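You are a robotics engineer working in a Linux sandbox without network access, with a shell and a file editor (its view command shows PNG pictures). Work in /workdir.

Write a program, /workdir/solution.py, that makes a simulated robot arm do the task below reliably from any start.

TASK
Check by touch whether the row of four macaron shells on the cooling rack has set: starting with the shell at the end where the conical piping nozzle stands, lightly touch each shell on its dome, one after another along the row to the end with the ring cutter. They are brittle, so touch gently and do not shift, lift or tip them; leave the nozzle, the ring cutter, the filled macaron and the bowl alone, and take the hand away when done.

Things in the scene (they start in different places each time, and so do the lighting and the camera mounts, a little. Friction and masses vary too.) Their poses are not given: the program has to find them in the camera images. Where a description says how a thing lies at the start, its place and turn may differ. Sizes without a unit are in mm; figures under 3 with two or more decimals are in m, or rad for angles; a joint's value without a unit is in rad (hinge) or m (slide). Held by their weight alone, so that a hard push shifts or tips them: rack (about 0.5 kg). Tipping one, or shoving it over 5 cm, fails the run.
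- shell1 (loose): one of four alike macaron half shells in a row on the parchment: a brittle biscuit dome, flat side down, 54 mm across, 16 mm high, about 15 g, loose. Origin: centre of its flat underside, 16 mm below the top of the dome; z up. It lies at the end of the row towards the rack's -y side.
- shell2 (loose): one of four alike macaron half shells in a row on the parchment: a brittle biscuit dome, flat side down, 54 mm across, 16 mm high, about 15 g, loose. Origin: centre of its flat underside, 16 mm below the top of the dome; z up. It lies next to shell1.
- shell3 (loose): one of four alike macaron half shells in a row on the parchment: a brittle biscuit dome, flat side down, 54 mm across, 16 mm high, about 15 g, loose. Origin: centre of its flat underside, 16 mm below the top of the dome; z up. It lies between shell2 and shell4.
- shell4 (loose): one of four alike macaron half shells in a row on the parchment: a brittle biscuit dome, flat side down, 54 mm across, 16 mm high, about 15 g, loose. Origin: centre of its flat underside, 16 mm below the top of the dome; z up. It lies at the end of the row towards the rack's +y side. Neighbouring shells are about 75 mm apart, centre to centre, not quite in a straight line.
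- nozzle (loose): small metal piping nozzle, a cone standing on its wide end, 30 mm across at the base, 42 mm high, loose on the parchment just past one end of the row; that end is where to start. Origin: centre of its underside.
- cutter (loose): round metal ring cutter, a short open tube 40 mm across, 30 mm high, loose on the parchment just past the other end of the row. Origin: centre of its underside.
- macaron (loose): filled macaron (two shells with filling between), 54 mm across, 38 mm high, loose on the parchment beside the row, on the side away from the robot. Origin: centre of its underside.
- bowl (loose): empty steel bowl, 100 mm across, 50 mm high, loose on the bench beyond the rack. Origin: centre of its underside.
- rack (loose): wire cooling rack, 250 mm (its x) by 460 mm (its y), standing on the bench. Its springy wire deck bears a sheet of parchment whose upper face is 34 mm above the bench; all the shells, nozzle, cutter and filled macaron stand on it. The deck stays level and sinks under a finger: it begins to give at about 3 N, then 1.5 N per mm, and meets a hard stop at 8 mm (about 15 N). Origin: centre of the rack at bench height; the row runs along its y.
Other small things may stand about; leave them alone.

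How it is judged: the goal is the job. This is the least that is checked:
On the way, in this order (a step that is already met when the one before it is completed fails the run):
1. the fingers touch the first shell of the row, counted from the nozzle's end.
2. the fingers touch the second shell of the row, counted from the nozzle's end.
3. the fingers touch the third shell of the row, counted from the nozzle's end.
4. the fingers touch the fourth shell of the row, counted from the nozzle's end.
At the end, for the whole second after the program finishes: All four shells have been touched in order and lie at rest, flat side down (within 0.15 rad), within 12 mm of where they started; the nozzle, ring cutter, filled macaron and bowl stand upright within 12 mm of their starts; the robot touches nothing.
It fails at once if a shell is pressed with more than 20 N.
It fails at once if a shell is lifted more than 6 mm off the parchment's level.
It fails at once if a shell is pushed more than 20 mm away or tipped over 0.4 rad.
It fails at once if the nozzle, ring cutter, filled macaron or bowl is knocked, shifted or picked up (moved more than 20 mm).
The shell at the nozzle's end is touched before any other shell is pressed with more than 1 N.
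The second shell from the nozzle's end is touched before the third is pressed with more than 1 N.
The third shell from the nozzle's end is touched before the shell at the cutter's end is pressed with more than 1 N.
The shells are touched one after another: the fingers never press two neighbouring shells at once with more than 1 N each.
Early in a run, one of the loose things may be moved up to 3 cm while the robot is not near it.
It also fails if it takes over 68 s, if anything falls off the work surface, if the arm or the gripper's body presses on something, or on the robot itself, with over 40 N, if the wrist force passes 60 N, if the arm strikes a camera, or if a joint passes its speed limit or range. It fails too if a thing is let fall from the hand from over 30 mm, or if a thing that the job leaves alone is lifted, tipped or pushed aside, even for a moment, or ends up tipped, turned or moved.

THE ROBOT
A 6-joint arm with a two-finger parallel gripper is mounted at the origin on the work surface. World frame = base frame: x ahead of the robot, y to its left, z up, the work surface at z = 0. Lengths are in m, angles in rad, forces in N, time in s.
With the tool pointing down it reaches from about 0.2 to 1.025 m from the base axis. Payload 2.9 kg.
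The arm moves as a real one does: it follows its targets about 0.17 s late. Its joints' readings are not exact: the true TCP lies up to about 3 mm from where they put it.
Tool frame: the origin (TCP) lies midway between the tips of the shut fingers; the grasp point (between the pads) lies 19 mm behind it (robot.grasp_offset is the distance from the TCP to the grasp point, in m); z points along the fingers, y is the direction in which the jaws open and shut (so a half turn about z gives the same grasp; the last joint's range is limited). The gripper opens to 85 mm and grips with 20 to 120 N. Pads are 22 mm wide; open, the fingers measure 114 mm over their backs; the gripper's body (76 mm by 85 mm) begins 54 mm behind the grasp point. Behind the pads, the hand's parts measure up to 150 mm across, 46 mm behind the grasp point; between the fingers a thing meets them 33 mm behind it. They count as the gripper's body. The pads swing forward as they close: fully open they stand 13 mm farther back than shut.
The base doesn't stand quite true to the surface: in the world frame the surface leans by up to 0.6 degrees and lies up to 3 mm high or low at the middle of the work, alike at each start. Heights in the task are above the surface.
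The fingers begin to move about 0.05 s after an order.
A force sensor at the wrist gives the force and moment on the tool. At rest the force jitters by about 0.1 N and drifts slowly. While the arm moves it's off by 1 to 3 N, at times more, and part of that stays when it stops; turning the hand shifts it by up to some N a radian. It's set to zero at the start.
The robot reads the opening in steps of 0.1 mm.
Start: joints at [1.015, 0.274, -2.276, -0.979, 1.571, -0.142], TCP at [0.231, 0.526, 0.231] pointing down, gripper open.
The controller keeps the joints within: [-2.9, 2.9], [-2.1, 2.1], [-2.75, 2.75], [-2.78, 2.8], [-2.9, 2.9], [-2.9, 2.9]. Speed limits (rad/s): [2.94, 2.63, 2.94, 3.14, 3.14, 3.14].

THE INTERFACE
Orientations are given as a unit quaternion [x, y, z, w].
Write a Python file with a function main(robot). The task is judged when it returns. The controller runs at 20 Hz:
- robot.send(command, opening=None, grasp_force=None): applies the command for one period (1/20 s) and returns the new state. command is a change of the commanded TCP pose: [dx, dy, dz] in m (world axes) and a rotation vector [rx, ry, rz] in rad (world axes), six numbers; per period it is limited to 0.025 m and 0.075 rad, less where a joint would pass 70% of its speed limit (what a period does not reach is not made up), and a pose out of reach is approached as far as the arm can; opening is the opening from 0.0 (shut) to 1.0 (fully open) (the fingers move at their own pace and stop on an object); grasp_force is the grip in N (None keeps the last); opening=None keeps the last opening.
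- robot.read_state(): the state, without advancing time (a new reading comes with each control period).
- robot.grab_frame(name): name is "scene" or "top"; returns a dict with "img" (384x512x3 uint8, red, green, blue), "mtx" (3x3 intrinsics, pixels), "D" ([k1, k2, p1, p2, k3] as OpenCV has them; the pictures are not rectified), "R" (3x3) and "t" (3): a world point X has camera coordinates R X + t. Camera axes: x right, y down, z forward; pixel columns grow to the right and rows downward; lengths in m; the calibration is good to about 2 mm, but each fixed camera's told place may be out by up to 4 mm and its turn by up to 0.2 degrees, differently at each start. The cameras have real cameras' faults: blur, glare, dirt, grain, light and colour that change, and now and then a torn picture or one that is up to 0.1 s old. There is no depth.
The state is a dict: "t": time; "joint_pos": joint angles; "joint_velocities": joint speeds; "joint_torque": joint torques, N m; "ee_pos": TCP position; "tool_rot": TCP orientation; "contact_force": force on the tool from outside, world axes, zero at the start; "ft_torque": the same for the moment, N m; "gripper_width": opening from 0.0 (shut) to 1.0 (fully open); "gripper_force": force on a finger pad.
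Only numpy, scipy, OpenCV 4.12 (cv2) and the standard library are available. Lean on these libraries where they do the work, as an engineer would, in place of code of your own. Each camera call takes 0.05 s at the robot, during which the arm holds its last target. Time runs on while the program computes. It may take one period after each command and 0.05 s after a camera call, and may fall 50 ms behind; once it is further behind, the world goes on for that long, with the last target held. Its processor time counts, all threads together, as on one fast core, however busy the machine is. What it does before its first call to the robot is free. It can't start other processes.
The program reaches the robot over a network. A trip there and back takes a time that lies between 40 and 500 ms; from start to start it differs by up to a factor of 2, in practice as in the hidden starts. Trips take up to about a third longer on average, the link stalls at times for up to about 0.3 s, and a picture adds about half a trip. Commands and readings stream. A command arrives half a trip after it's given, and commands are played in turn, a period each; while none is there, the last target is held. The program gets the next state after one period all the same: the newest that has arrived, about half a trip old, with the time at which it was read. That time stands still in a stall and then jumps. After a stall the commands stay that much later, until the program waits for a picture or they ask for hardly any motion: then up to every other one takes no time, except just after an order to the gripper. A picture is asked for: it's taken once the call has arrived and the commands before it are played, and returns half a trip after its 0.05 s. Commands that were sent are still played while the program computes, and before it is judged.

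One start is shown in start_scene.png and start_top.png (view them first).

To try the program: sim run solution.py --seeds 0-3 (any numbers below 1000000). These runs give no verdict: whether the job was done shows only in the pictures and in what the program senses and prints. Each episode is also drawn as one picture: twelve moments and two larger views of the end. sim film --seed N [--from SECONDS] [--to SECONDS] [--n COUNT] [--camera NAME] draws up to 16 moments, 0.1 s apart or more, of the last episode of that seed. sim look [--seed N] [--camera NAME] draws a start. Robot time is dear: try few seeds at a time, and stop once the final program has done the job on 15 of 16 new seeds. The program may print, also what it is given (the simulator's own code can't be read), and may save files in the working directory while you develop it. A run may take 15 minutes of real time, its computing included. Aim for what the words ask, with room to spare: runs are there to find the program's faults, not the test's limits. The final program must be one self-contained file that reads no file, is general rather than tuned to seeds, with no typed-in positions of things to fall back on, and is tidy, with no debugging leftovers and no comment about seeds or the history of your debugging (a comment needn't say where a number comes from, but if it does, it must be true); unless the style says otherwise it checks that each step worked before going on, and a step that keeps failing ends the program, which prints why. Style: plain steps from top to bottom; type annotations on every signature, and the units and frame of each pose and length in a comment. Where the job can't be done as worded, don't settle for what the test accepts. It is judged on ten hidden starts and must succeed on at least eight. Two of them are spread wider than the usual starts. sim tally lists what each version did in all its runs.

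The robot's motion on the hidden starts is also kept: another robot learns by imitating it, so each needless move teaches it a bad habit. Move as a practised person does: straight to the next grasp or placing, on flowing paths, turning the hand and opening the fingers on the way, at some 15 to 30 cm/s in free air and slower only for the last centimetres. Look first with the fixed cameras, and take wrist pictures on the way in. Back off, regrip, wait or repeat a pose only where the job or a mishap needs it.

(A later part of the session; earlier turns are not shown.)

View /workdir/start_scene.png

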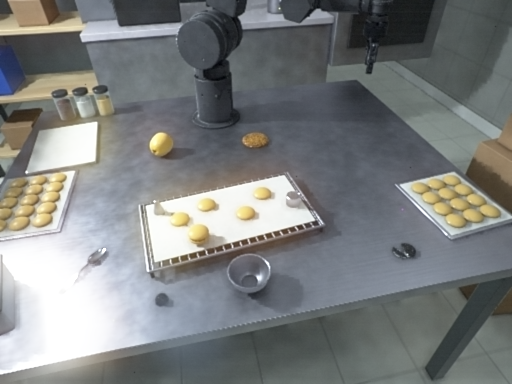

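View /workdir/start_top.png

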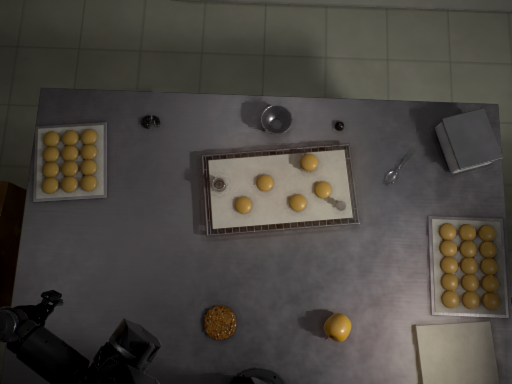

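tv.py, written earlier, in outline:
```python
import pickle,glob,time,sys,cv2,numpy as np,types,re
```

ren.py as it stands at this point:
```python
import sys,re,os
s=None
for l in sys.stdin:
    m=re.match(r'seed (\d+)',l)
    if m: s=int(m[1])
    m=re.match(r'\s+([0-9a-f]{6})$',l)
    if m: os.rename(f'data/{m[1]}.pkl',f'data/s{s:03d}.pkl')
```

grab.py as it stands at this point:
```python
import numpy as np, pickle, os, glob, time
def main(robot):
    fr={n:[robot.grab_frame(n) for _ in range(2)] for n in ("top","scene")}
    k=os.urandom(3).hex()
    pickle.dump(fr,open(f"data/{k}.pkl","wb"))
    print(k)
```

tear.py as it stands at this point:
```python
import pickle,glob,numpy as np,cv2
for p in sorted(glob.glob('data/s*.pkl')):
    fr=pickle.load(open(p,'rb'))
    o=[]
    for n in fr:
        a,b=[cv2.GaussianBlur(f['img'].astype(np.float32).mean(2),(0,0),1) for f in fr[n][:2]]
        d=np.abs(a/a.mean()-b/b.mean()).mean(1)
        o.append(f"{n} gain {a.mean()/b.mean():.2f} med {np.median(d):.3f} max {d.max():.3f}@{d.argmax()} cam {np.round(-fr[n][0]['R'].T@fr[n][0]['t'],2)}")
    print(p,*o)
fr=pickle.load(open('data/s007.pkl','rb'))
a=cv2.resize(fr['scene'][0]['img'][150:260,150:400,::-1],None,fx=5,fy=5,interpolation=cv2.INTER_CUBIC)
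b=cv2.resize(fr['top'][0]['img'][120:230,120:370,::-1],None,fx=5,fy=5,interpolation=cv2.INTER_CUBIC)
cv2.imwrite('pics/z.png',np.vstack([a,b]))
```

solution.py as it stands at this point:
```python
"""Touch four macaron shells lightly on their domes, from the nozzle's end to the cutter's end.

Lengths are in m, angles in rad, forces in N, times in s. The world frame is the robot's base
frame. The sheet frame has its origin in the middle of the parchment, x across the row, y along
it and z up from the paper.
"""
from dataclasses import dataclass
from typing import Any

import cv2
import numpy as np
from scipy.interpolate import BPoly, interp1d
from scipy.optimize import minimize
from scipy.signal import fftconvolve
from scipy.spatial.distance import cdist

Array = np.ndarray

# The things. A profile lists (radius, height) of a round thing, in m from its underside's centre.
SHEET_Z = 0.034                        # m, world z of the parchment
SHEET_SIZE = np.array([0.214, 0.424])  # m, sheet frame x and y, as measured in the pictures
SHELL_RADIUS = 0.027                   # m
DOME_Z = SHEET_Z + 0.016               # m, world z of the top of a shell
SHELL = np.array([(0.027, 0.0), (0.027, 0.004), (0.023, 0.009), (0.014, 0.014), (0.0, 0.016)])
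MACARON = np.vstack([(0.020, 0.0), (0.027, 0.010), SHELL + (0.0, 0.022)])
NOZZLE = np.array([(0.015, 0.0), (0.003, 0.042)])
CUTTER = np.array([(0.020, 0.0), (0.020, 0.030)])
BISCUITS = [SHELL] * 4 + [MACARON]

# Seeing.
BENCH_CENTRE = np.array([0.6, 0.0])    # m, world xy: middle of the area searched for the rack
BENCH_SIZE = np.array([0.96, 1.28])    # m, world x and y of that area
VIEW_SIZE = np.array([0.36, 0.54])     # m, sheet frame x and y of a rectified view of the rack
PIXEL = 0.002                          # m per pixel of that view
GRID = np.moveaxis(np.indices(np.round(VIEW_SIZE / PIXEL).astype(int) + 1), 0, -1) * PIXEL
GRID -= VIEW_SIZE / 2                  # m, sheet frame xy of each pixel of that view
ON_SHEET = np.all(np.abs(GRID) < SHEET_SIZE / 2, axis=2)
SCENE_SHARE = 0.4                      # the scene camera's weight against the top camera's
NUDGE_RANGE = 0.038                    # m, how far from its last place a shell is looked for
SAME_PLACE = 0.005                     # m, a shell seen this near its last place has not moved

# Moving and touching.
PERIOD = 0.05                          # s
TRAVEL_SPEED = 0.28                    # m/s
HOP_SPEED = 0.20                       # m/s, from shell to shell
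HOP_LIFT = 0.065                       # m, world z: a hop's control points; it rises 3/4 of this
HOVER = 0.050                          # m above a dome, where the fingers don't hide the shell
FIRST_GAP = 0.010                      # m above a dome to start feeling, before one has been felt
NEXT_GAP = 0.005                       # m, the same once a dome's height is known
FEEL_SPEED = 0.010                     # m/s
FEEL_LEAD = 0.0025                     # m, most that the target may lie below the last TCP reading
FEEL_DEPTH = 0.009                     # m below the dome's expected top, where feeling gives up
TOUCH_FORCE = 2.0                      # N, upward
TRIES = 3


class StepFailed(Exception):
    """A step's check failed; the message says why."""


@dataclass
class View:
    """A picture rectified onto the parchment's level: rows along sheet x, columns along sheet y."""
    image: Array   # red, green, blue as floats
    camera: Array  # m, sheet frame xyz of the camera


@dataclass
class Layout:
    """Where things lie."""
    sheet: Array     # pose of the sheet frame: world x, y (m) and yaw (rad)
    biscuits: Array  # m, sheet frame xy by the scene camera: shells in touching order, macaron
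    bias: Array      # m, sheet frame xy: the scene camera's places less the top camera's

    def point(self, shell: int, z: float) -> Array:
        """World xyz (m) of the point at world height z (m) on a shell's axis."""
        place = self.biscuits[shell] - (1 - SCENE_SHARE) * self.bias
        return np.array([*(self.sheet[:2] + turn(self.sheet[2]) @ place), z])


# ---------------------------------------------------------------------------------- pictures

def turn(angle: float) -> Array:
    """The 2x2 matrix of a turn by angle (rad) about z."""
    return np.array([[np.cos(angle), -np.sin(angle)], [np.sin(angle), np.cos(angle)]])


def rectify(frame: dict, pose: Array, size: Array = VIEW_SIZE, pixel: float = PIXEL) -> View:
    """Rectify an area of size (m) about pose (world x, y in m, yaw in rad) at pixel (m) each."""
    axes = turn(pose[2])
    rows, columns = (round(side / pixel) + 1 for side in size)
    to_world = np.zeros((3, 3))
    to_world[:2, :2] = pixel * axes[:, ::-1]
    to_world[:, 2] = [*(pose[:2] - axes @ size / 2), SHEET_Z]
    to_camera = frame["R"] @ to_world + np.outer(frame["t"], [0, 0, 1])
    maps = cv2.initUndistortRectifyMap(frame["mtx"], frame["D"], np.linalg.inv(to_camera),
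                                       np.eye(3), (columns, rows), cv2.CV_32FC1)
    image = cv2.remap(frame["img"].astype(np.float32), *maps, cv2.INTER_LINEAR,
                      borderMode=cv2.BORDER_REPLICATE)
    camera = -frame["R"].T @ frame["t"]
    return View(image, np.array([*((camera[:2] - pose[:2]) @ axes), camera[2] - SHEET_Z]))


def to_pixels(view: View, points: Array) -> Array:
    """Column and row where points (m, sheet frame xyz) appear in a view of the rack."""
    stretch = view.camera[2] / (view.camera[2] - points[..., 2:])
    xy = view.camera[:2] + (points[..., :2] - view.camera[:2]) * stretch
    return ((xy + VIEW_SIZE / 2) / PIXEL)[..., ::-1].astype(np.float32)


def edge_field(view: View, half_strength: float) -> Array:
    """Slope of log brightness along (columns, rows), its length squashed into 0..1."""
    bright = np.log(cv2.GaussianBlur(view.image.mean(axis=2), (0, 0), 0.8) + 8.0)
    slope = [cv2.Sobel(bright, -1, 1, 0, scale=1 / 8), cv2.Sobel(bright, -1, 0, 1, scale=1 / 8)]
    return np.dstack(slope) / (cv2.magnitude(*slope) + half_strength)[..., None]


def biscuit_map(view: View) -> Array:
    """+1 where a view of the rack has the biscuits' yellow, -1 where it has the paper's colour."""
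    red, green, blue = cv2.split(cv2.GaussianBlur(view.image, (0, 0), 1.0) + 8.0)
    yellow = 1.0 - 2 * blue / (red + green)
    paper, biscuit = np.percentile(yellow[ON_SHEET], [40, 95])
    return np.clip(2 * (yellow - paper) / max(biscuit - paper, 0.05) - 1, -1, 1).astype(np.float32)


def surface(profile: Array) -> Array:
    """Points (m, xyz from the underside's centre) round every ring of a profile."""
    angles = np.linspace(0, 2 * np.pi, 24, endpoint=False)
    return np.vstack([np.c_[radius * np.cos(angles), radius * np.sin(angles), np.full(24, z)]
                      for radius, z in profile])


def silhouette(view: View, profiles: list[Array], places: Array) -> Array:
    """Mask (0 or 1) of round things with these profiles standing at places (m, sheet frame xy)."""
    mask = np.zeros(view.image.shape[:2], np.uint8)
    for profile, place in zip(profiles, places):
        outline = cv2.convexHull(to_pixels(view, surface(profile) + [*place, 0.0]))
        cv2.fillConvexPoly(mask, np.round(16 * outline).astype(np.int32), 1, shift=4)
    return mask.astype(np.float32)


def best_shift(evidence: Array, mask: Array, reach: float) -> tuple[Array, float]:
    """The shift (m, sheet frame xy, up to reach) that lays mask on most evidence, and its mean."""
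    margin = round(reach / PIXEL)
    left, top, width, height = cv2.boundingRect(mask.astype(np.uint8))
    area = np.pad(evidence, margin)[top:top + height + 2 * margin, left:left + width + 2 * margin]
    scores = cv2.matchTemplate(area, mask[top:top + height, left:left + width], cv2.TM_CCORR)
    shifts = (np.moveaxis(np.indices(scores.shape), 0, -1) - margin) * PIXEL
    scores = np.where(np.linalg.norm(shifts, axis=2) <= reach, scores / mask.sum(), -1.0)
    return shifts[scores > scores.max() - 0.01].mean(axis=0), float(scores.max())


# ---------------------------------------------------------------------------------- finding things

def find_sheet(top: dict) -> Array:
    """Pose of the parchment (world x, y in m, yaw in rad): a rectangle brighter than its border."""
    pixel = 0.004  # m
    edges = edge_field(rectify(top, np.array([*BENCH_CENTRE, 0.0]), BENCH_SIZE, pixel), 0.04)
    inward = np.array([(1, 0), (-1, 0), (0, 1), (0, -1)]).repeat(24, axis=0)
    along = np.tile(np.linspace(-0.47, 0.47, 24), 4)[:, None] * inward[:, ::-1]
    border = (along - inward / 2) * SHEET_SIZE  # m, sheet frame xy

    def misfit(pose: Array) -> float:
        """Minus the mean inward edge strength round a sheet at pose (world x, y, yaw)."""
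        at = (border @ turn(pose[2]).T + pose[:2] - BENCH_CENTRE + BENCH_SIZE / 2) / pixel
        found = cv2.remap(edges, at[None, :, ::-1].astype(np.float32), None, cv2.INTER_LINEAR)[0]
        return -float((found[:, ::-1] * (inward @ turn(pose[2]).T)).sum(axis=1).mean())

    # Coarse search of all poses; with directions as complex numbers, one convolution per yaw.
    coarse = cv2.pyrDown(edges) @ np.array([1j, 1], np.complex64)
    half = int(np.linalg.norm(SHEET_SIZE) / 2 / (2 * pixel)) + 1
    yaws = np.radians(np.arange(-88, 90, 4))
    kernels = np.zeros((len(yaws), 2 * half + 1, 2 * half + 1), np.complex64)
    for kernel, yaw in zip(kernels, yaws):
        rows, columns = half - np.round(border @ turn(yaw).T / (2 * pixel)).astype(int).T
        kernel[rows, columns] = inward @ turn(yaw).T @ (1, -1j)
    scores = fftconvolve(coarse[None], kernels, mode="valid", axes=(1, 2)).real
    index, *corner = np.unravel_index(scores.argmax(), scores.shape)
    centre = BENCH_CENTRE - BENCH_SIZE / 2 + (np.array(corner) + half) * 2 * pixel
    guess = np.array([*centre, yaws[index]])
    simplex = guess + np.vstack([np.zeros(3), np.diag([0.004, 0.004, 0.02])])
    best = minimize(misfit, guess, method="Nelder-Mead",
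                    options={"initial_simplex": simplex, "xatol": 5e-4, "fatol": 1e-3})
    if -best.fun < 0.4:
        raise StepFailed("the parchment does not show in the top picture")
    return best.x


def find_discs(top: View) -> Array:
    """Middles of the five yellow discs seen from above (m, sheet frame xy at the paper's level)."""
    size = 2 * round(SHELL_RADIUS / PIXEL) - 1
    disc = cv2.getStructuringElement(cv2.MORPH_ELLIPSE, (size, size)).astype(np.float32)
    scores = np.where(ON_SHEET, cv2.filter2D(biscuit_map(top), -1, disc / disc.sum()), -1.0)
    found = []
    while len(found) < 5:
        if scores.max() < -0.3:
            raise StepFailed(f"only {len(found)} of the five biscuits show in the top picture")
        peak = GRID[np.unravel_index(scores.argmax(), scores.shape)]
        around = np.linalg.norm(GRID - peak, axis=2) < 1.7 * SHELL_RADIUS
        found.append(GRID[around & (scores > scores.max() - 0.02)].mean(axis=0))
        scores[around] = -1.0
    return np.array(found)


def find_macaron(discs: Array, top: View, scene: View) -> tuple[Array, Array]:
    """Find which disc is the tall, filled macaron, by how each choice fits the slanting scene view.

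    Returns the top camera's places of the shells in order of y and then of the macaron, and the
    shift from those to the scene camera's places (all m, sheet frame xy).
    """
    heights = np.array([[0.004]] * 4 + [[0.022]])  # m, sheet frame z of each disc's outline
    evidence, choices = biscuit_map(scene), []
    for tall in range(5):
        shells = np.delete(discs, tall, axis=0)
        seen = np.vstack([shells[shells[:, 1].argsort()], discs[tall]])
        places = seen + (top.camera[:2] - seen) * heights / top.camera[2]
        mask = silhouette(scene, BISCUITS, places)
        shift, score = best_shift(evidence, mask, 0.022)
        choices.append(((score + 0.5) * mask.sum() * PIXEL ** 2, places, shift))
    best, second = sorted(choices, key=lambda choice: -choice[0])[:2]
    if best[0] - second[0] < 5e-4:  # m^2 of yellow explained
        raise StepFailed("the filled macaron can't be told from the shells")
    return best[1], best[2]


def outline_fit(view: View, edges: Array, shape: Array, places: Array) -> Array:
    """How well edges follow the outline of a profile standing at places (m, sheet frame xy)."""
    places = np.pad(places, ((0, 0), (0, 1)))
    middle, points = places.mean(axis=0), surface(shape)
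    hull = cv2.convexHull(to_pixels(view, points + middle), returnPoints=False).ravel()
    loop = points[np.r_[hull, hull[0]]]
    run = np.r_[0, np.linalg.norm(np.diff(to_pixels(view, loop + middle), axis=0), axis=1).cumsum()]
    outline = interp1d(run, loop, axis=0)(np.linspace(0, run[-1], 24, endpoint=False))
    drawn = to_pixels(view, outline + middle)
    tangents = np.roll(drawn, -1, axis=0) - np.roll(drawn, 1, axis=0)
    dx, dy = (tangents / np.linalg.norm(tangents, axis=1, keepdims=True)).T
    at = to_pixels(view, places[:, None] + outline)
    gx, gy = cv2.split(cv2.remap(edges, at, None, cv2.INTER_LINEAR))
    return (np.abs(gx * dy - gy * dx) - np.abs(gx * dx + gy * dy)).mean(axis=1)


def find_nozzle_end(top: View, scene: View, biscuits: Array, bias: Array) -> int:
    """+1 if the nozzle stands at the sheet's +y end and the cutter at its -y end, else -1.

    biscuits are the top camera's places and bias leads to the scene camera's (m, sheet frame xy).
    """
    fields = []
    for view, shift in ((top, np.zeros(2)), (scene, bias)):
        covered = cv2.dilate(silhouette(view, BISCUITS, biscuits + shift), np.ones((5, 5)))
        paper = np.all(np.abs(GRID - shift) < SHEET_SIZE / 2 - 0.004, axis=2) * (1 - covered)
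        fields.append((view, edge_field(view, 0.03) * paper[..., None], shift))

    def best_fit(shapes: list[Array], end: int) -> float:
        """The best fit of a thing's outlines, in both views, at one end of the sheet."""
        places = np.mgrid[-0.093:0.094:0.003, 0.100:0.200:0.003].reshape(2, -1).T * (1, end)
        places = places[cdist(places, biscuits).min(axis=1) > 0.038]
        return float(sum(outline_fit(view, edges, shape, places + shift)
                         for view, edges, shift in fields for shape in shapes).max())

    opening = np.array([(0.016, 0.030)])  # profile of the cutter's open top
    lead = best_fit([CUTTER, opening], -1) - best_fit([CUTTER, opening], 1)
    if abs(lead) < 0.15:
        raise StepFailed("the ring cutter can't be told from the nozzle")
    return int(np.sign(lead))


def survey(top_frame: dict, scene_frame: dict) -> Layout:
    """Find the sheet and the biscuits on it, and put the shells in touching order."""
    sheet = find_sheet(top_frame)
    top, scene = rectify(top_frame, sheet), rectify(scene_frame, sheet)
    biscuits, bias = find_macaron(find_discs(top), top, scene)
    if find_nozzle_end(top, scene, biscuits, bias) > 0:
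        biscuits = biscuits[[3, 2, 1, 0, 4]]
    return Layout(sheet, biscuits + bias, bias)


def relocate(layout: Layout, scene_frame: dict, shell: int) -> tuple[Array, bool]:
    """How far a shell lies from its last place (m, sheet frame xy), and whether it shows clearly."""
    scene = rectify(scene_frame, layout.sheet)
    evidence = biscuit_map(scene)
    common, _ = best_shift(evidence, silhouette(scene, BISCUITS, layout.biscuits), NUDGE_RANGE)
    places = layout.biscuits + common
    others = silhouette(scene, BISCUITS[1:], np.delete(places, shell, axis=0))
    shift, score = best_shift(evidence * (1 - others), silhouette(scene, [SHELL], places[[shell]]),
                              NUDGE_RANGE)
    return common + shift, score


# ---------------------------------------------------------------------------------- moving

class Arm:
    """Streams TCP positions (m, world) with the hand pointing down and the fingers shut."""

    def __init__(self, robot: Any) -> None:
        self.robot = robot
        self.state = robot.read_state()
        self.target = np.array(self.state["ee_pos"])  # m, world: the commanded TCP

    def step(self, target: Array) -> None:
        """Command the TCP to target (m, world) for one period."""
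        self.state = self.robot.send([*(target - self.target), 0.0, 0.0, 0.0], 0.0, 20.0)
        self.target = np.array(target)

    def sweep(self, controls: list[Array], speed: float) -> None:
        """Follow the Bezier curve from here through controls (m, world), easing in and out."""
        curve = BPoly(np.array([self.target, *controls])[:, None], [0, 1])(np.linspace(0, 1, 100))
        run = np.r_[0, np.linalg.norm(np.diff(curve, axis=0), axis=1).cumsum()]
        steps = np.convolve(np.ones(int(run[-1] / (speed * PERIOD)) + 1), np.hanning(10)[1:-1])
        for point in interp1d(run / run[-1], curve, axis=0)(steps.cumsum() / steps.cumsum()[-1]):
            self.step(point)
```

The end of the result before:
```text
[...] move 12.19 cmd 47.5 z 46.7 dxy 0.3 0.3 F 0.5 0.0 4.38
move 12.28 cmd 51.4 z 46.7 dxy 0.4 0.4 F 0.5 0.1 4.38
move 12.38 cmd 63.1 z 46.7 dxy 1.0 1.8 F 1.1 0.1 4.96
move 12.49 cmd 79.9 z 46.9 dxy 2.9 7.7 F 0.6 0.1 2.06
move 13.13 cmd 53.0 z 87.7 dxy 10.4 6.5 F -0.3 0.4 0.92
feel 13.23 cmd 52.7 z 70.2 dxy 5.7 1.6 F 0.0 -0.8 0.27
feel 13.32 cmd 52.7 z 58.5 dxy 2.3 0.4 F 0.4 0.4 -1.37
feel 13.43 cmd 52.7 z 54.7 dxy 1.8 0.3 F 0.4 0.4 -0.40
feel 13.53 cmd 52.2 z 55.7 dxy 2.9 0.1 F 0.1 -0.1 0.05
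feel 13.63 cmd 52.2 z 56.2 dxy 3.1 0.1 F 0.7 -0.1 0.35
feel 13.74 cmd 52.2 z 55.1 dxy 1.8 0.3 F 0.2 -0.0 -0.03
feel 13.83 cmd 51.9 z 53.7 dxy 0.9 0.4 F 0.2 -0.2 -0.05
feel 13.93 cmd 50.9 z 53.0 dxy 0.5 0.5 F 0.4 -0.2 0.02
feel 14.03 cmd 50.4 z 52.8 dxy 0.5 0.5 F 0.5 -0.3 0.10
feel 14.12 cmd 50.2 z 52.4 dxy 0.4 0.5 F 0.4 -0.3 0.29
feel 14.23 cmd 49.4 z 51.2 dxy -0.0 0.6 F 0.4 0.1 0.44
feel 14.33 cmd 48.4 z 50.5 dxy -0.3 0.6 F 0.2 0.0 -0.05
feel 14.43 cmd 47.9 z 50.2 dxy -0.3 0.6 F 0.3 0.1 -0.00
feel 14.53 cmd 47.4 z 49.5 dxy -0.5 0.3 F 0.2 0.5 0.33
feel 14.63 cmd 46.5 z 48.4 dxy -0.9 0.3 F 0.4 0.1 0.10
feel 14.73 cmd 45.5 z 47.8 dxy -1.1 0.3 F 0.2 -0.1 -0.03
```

```bash
cd /workdir; cat > probe.py <<'E'
import numpy as np,pickle
def main(robot):
    s=robot.read_state(); p=np.array(s['ee_pos']); u=np.array([*p[:2],0]);u/=np.linalg.norm(u); log=[]
    ax=np.cross(u,[0,0,1.])
    def go(d,n,rot=np.zeros(3),hold=8):
        w=np.hanning(n+2)[1:-1]; w/=w.sum()
        for k in [*w]+[0]*hold:
            s=robot.send([*(d*k),*(rot*k)],0.0,20); log.append(s)
        print(np.round(s['joint_pos'],3),'r',round(np.hypot(*s['ee_pos'][:2]),4),'z',round(s['ee_pos'][2],4),np.round(s['tool_rot'],3),np.round(s['contact_force'],1))
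    go(np.array([0,0,-.15]),20)
    go(-u*.12,20); go(-u*.05,12); go(-u*.06,12)
    go(u*0,15,-ax*0.2); go(-u*.06,12)
    pickle.dump(log,open('probe.pkl','wb'))
E
sim run probe.py --seeds 22
```

```text
seed 22: ran (8.33 s)
  peaks (forces smoothed over 0.04 s; joint_speed as a share of its limit): {'wrist_N': 1.24, 'joint_speed': 0.42}
  printed:
    [ 1.015  0.692 -2.35  -1.474  1.571 -0.142] r 0.5762 z 0.0835 [ 0.837  0.547  0.002 -0.001] [-0.3  0.  -0.1]
    [ 0.978  0.736 -2.682 -1.849  1.571 -0.179] r 0.4557 z 0.0815 [ 0.837  0.547  0.    -0.   ] [ 0.  -0.4  0.1]
    [ 0.967  0.773 -2.747 -1.936  1.569 -0.19 ] r 0.4295 z 0.0784 [ 0.837  0.547 -0.006  0.003] [0.1 0.1 0.1]
    [ 0.967  0.745 -2.747 -1.88   1.562 -0.19 ] r 0.4233 z 0.0772 [ 0.837  0.547 -0.017  0.012] [-0.1 -0.1  0. ]
    [ 0.979  0.513 -2.61  -1.314  1.53  -0.175] r 0.4179 z 0.0767 [ 0.831  0.544 -0.102  0.065] [-0.1 -0.1  0.2]
    [ 0.966  0.513 -2.746 -1.45   1.524 -0.185] r 0.369 z 0.0794 [ 0.831  0.543 -0.101  0.067] [ 0.1 -0.2  0.1]
seed 22 drawn, picture: /workdir/pics/film_23_22.png
1 run
```

```bash
cd /workdir; python3 - <<'E'
import pickle,numpy as np,cv2
from scipy.optimize import least_squares
log=pickle.load(open('probe.pkl','rb'))
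q=np.array([s['joint_pos'] for s in log]);p=np.array([s['ee_pos'] for s in log])
r=p[:,0]*np.cos(q[:,0])+p[:,1]*np.sin(q[:,0]); print('lateral',(-p[:,0]*np.sin(q[:,0])+p[:,1]*np.cos(q[:,0]))[[0,50,-1]])
a=q[:,1];b=a-q[:,2];c=b+q[:,3]
B=lambda a,b,c:(np.c_[0*a,np.sin(a),np.sin(b),np.sin(c),np.cos(c)],np.c_[0*a+1,np.cos(a),np.cos(b),np.cos(c),-np.sin(c)])
A=np.vstack(B(a,b,c));x=np.linalg.lstsq(A,np.r_[r,p[:,2]],rcond=None)[0];print(x,np.abs(A@x-np.r_[r,p[:,2]]).max())
lat=np.median(-p[:,0]*np.sin(q[:,0])+p[:,1]*np.cos(q[:,0]))
for z in(.045,.1,.2):
  o=[]
  for lean in(0,.1,.2,.3,.4):
    aa=np.linspace(-.3,1.5,3000);R,Z=[m@x for m in B(aa,aa+2.75,0*aa+np.pi/2+lean)];i=np.abs(Z-z).argmin();o.append(round(float(np.hypot(R[i],lat)),3))
  print(z,o)
import solution as V
for s in range(14,20):
    fr=pickle.load(open(f'data/s0{s}.pkl','rb'));P=[]
    for f in fr['top']:
        L=V.survey(f,fr['scene'][0]);P.append([L.point(i,0) for i in range(4)])
    P=np.array(P);print(s,np.round(np.abs(P-np.median(P,0)).max((1,2))*1e3).astype(int))
E
```

```text
lateral [0.08152075 0.08151789 0.07080953]
[0.32102879 0.45847824 0.36682833 0.24039959 0.22657765] 0.00013771965561067134
0.045 [0.426, 0.407, 0.383, 0.356, 0.326]
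0.1 [0.432, 0.407, 0.377, 0.344, 0.309]
0.2 [0.4, 0.358, 0.31, 0.274, 0.246]
14 [0 1 0 1 1 0 0 0 0 0 0 0 0 1 0 0 0 1 0 1 0 0 0 0 1 1 0 1]
15 [0 0 0 0 0 0 0 0 0 0 0 0 0 0 0 0 0 0 0 0 0 0 0 0 0 0]
16 [0 0 0 0 0 1 0 0 0 1 1 0 0 1 0 1 0 0 0 0 0 0 0 0 0 0 0]
17 [1 1 0 1 0 0 1 0 0 0 1 1 0 1 0 0 0 0 0 0 0 0 1 1 0 0 0 0 0 0]
18 [0 0 0 0 0 0 0 0 0 0 0 0 0 0 0 0 0 0 0 0 0 0 0 0 0 0 0 1]
19 [0 0 0 0 0 0 0 0 0 0 0 0 0 0 0 0 0 0 0 0 0 0 0 0 0 0 0 0 0]
```

```bash
cd /workdir; python3 - <<'E'
s=open('solution.py').read()
a=s.index("NUDGE_RANGE = "); b=s.index("class StepFailed")
s=s[:a]+'''NUDGE_RANGE = 0.038                    # m, how far from its last place a shell is looked for

# Moving and touching.
PERIOD = 0.05                          # s
UP = np.array([0.0, 0.0, 1.0])         # world z
TRAVEL_SPEED = 0.27                    # m/s
HOP_SPEED = 0.20                       # m/s, over the rack
HOP_Z = DOME_Z + 0.068                 # m, world z of a hop's control points; it rises 3/4 as far
HOVER_Z = DOME_Z + 0.045               # m, world z where the fingers don't hide the shell below
UPRIGHT_RADIUS = 0.45                  # m from the base axis; nearer, the elbow needs the hand leant
LEAN_LEVER = 0.24                      # m nearer the base for each rad of lean
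MAX_LEAN = 0.4                         # rad
SWING_RADIUS = 0.56                    # m from the base axis, least for the way in's control point
FIRST_GAP = 0.009                      # m above a dome to start feeling, before one has been felt
NEXT_GAP = 0.005                       # m, the same once a dome's height is known
FEEL_SPEED = 0.010                     # m/s
FEEL_LEAD = 0.003                      # m, most that the target may lie below the last TCP reading
FEEL_FLOOR = DOME_Z - 0.012            # m, world z where feeling gives up, short of the parchment
ON_DOME = 0.010                        # m, most that a touch may lie off a shell's axis
TOUCH_FORCE = 1.8                      # N, world z, above the reading in free air
TRIES = 3


'''+s[b:]
s=s[:s.index("def relocate")]+'''def find_nudge(layout: Layout, scene_frame: dict, shell: int) -> Array | None:
    """How far a shell has moved (m, sheet frame xy): zero if it hasn't, None if it is hidden."""
    scene = rectify(scene_frame, layout.sheet)
    others = silhouette(scene, BISCUITS[1:], np.delete(layout.biscuits, shell, axis=0))
    evidence = biscuit_map(scene) * (1 - others)
    mask = silhouette(scene, [SHELL], layout.biscuits[[shell]])
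    shift, score = best_shift(evidence, mask, NUDGE_RANGE)
    if score < -0.1:
        return None
    return shift if score > np.average(evidence, weights=mask) + 0.2 else np.zeros(2)


# ---------------------------------------------------------------------------------- moving

class Arm:
    """Streams TCP positions (m, world) to the robot, with the fingers shut."""

    def __init__(self, robot: Any) -> None:
        self.robot = robot
        self.state = robot.read_state()
        self.target = np.array(self.state["ee_pos"])  # m, world: the commanded TCP

    def step(self, target: Array, rotation: Array = np.zeros(3)) -> None:
        """For one period, command the TCP to target (m, world) and turn by rotation (rad, world)."""
        self.state = self.robot.send([*(target - self.target), *rotation], 0.0, 20.0)
        self.target = np.array(target)

    def sweep(self, controls: list[Array], speed: float, rotation: Array = np.zeros(3)) -> None:
        """Ease along the Bezier curve from here by controls (m, world) at up to speed (m/s).

        The hand turns by the rotation vector (rad, world) on the way.
        """
        curve = BPoly(np.array([self.target, *controls])[:, None], [0, 1])(np.linspace(0, 1, 100))
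        run = np.r_[0, np.linalg.norm(np.diff(curve, axis=0), axis=1).cumsum()]
        shares = np.convolve(np.ones(int(run[-1] / (speed * PERIOD)) + 1), np.hanning(12)[1:-1])
        shares /= shares.sum()
        points = interp1d(run / run[-1], curve, axis=0)(shares.cumsum().clip(max=1.0))
        for point, share in zip(points, shares):
            self.step(point, share * rotation)

    def hop(self, goal: Array) -> None:
        """Go to goal (m, world) over the things on the rack, leaving and arriving vertically."""
        if np.linalg.norm(goal[:2] - self.target[:2]) > 0.001:
            over = [np.array([*point[:2], HOP_Z]) for point in (self.target, goal)]
            self.sweep([*over, goal], HOP_SPEED)
        elif abs(goal[2] - self.target[2]) > 0.001:
            self.sweep([goal], HOP_SPEED / 2)


# ---------------------------------------------------------------------------------- the steps

def look(robot: Any) -> Layout:
    """Survey the rack with both fixed cameras, with new pictures if the first won't do."""
    for _ in range(2 * TRIES):
        try:
            return survey(robot.grab_frame("top"), robot.grab_frame("scene"))
        except StepFailed as failure:
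            reason = failure
    raise reason


def reach_in(arm: Arm, layout: Layout) -> None:
    """Swing round the base to above the first shell, leaning the hand if a shell needs that."""
    nearest = min((layout.point(shell, 0.0) for shell in range(4)), key=np.linalg.norm)
    radius = np.linalg.norm(nearest)
    lean = np.clip((UPRIGHT_RADIUS - radius) / LEAN_LEVER, 0.0, MAX_LEAN)  # rad, fingers inward
    goal = layout.point(0, HOVER_Z)
    above = goal + 0.09 * UP
    middle = (arm.target + above) / 2
    middle[:2] *= max(1.0, SWING_RADIUS / np.linalg.norm(middle[:2]))
    arm.sweep([middle, above, goal], TRAVEL_SPEED, lean * np.cross(UP, nearest / radius))


def still_in_place(robot: Any, layout: Layout, shell: int) -> bool | None:
    """Whether a new picture has a shell at its place, which is corrected if not; None if hidden."""
    nudge = find_nudge(layout, robot.grab_frame("scene"), shell)
    if nudge is None:
        return None
    layout.biscuits[shell] += nudge
    return not nudge.any()


def line_up(robot: Any, arm: Arm, layout: Layout, shell: int) -> None:
    """Hover over a shell, following it if it has moved, until a picture confirms its place."""
    for _ in range(2 * TRIES):
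        arm.hop(layout.point(shell, HOVER_Z))
        if still_in_place(robot, layout, shell):
            return
    raise StepFailed(f"shell {shell + 1} does not show where it should be")


def feel(arm: Arm) -> bool:
    """Creep straight down and stop at a light, steady push; False if there was none."""
    free_forces, pushed_since = [arm.state["contact_force"][2]], None
    deadline = arm.state["t"] + 8.0
    while arm.state["ee_pos"][2] > FEEL_FLOOR and arm.state["t"] < deadline:
        now, z, force = arm.state["t"], arm.state["ee_pos"][2], arm.state["contact_force"][2]
        slow = z - arm.target[2] < 2 * FEEL_LEAD  # the arm has caught up with its target
        if slow and force - np.median(free_forces) > TOUCH_FORCE:
            pushed_since = pushed_since or now
            if now - pushed_since > 1.5 * PERIOD:
                return True
            next_z = z
        else:
            pushed_since = None
            free_forces.append(force)
            next_z = np.clip(z - FEEL_LEAD, arm.target[2] - FEEL_SPEED * PERIOD, arm.target[2])
        arm.step(np.array([*arm.target[:2], next_z]))
    return False


def touch(robot: Any, arm: Arm, layout: Layout, shell: int, start_z: float) -> float:
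    """Touch a shell, feeling down from start_z (m, world); returns the TCP's z (m, world) there."""
    for _ in range(TRIES):
        start = layout.point(shell, start_z)
        arm.hop(start)
        felt = feel(arm)
        tcp = arm.state["ee_pos"]
        if felt and np.linalg.norm(tcp[:2] - start[:2]) < ON_DOME:
            return float(tcp[2])
        arm.target[:2] = tcp[:2]  # drop any motion that the controller didn't carry out
        line_up(robot, arm, layout, shell)
    raise StepFailed(f"the dome of shell {shell + 1} was not felt")


def take_hand_away(arm: Arm) -> None:
    """Lift the hand well clear of the rack."""
    arm.sweep([arm.target + 0.14 * UP], HOP_SPEED)


def touch_row(robot: Any, arm: Arm, layout: Layout) -> None:
    """Touch the four shells in turn. While the fingers rest on one, look at the next."""
    start_z, confirmed = DOME_Z + FIRST_GAP, False
    for shell in range(4):
        if not confirmed:
            line_up(robot, arm, layout, shell)
        dome_z = touch(robot, arm, layout, shell, start_z)
        print(f"shell {shell + 1} touched at z = {dome_z:.4f} m")
        start_z = dome_z + NEXT_GAP
        confirmed = shell < 3 and still_in_place(robot, layout, shell + 1)


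def check_row(robot: Any, layout: Layout) -> None:
    """Check that every shell still lies where it was touched."""
    for _ in range(TRIES):
        frame = robot.grab_frame("scene")
        nudges = [find_nudge(layout, frame, shell) for shell in range(4)]
        if all(nudge is not None and not nudge.any() for nudge in nudges):
            return
    raise StepFailed("a shell no longer shows where it was touched")


def main(robot: Any) -> None:
    """Look, reach in, touch the row, take the hand away and check."""
    try:
        layout = look(robot)
        arm = Arm(robot)
        reach_in(arm, layout)
        try:
            touch_row(robot, arm, layout)
        finally:
            take_hand_away(arm)
        check_row(robot, layout)
        print("done: all four shells were touched in order and lie where they were")
    except StepFailed as failure:
        print(f"stopped: {failure}")
'''
open('solution.py','w').write(s)
E
cat > wrap.py <<'E'

_main=main
def main(robot):
    import pickle,os
    log=[];fr={'top':[],'scene':[]}
    class R:
        cmd=np.array(robot.read_state()['ee_pos'])
        def read_state(s): return robot.read_state()
        def grab_frame(s,n):
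            fr[n].append(robot.grab_frame(n)); fr[n][-1]['i']=len(log); return fr[n][-1]
        def send(s,c,o,g):
            st=robot.send(c,o,g); s.cmd=s.cmd+c[:3]
            log.append(('feel' if np.linalg.norm(c[:3])<.004 and s.cmd[2]<.062 else 'move',st['t'],*s.cmd,*st['ee_pos'],*st['contact_force'],*st['joint_pos'])); return st
    _main(R())
    k=os.urandom(3).hex(); fr['log']=log; pickle.dump(fr,open(f'data/{k}.pkl','wb')); print(k)
E
cat > off.py <<'E'
import pickle,glob,numpy as np,cv2,solution as V
from tv import aug
# path clearance from the elbow limit
worst=[]
for x in np.arange(.36,.8,.03):
  for y in np.arange(-.5,.5,.05):
    if np.hypot(x,y)<.37: continue
    class R:
        p=np.array([.231,.526,.231]);rot=np.zeros(3);m=[]
        def read_state(s): return {'ee_pos':s.p}
        def send(s,c,*a):
            s.p=s.p+c[:3];s.rot=s.rot+c[3:];u=np.array([*s.p[:2],0]);u/=np.linalg.norm(u);l=s.rot@np.cross(V.UP,u)
            lim=np.interp(s.p[2],[.045,.1,.2,.24],[.426-.2*l,.432-.26*l,.40-.42*l,.385-.45*l]);s.m.append(np.hypot(*s.p[:2])-lim)
    r=R();V.reach_in(V.Arm(r),V.Layout(np.array([x,y,0]),np.zeros((5,2)),np.zeros(2)));worst.append((round(min(r.m),3),round(x,2),round(y,2)))
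print(sorted(worst)[:5])
# nudge detection: pretend that the remembered place is off, and look for false alarms
rng=np.random.default_rng(1);res={d:[] for d in(0,.004,.007,.01,.02,.03)}
for p in sorted(glob.glob('data/s*.pkl')):
    fr=pickle.load(open(p,'rb'));L=V.survey(fr['top'][0],fr['scene'][0]);B=L.biscuits.copy()
    for f in fr['scene'][1:2]:
      for i in range(4):
        for d in res:
            a=rng.uniform(0,7);L.biscuits=B.copy();L.biscuits[i]+=d*np.array([np.cos(a),np.sin(a)])
            n=V.find_nudge(L,aug(f) if rng.random()<.5 else f,i)
            res[d].append((np.nan,0) if n is None else (np.linalg.norm(L.biscuits[i]+n-B[i]),n.any()))
for d,r in res.items(): r=np.array(r,float);print(d,'hidden',np.isnan(r[:,0]).sum(),'flagged',r[:,1].mean().round(2),'max err',np.nanmax(r[:,0]).round(4))
E
python3 off.py; cat solution.py wrap.py > dev.py; sim run dev.py --seeds 18-20 > log.txt; cat log.txt; for s in 18 19 20; do cp data/s0$s.pkl /tmp; done; python3 ren.py < log.txt
```

```text
[(np.float64(0.001), np.float64(0.36), np.float64(-0.3)), (np.float64(0.003), np.float64(0.36), np.float64(-0.25)), (np.float64(0.008), np.float64(0.36), np.float64(-0.35)), (np.float64(0.011), np.float64(0.39), np.float64(-0.25)), (np.float64(0.013), np.float64(0.36), np.float64(-0.4))]
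0 hidden 1 flagged 0.0 max err 0.0
0.004 hidden 1 flagged 0.0 max err 0.004
0.007 hidden 0 flagged 0.0 max err 0.007
0.01 hidden 0 flagged 0.24 max err 0.01
0.02 hidden 1 flagged 0.99 max err 0.006
0.03 hidden 0 flagged 1.0 max err 0.0041
seed 18: ran (16.92 s, 0.06 s of it while the program computed)
  peaks (forces smoothed over 0.04 s; joint_speed as a share of its limit): {'wrist_N': 5.63, 'joint_speed': 0.37}
  printed:
    shell 1 touched at z = 0.0476 m
    shell 2 touched at z = 0.0465 m
    shell 3 touched at z = 0.0472 m
    shell 4 touched at z = 0.0461 m
    done: all four shells were touched in order and lie where they were
    9dcfc8
seed 19: ran (17.76 s, 0.38 s of it while the program computed)
  peaks (forces smoothed over 0.04 s; joint_speed as a share of its limit): {'wrist_N': 5.58, 'joint_speed': 0.31}
  printed:
    shell 1 touched at z = 0.0466 m
    shell 2 touched at z = 0.0460 m
    shell 3 touched at z = 0.0447 m
    shell 4 touched at z = 0.0467 m
    done: all four shells were touched in order and lie where they were
    433d22
seed 20: ran (16.72 s, 0.31 s of it while the program computed)
  peaks (forces smoothed over 0.04 s; joint_speed as a share of its limit): {'wrist_N': 5.86, 'joint_speed': 0.37}
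  printed:
    shell 1 touched at z = 0.0488 m
    shell 2 touched at z = 0.0480 m
    shell 3 touched at z = 0.0478 m
    shell 4 touched at z = 0.0474 m
    done: all four shells were touched in order and lie where they were
    6be048
seed 18 drawn, picture: /workdir/pics/film_26_18.png
seed 19 drawn, picture: /workdir/pics/film_26_19.png
seed 20 drawn, picture: /workdir/pics/film_26_20.png
3 run
```

```bash
cd /workdir; python3 - <<'E'
import pickle,cv2,numpy as np,solution as V
T=[]
for s in(0,1,5,7,12,18,19,20,21):
    fr=pickle.load(open(f'data/s{s:03d}.pkl','rb'));L=V.survey(fr['top'][0],fr['scene'][0])
    v=V.rectify(fr['scene'][min(3,len(fr['scene'])-1)],L.sheet);e=cv2.cvtColor(((V.biscuit_map(v)+1)*127).astype(np.uint8),cv2.COLOR_GRAY2BGR)
    e=cv2.resize(e,None,fx=2,fy=2);m=cv2.resize(V.silhouette(v,V.BISCUITS,L.biscuits),None,fx=2,fy=2)>.5
    cv2.drawContours(e,cv2.findContours(m.astype(np.uint8),0,1)[0],-1,(0,0,255),1);T.append(e)
cv2.imwrite('pics/z.png',np.vstack([np.hstack(T[i:i+3]) for i in(0,3,6)]))
E
```

View /workdir/pics/z.png

View /workdir/pics/film_26_20.png

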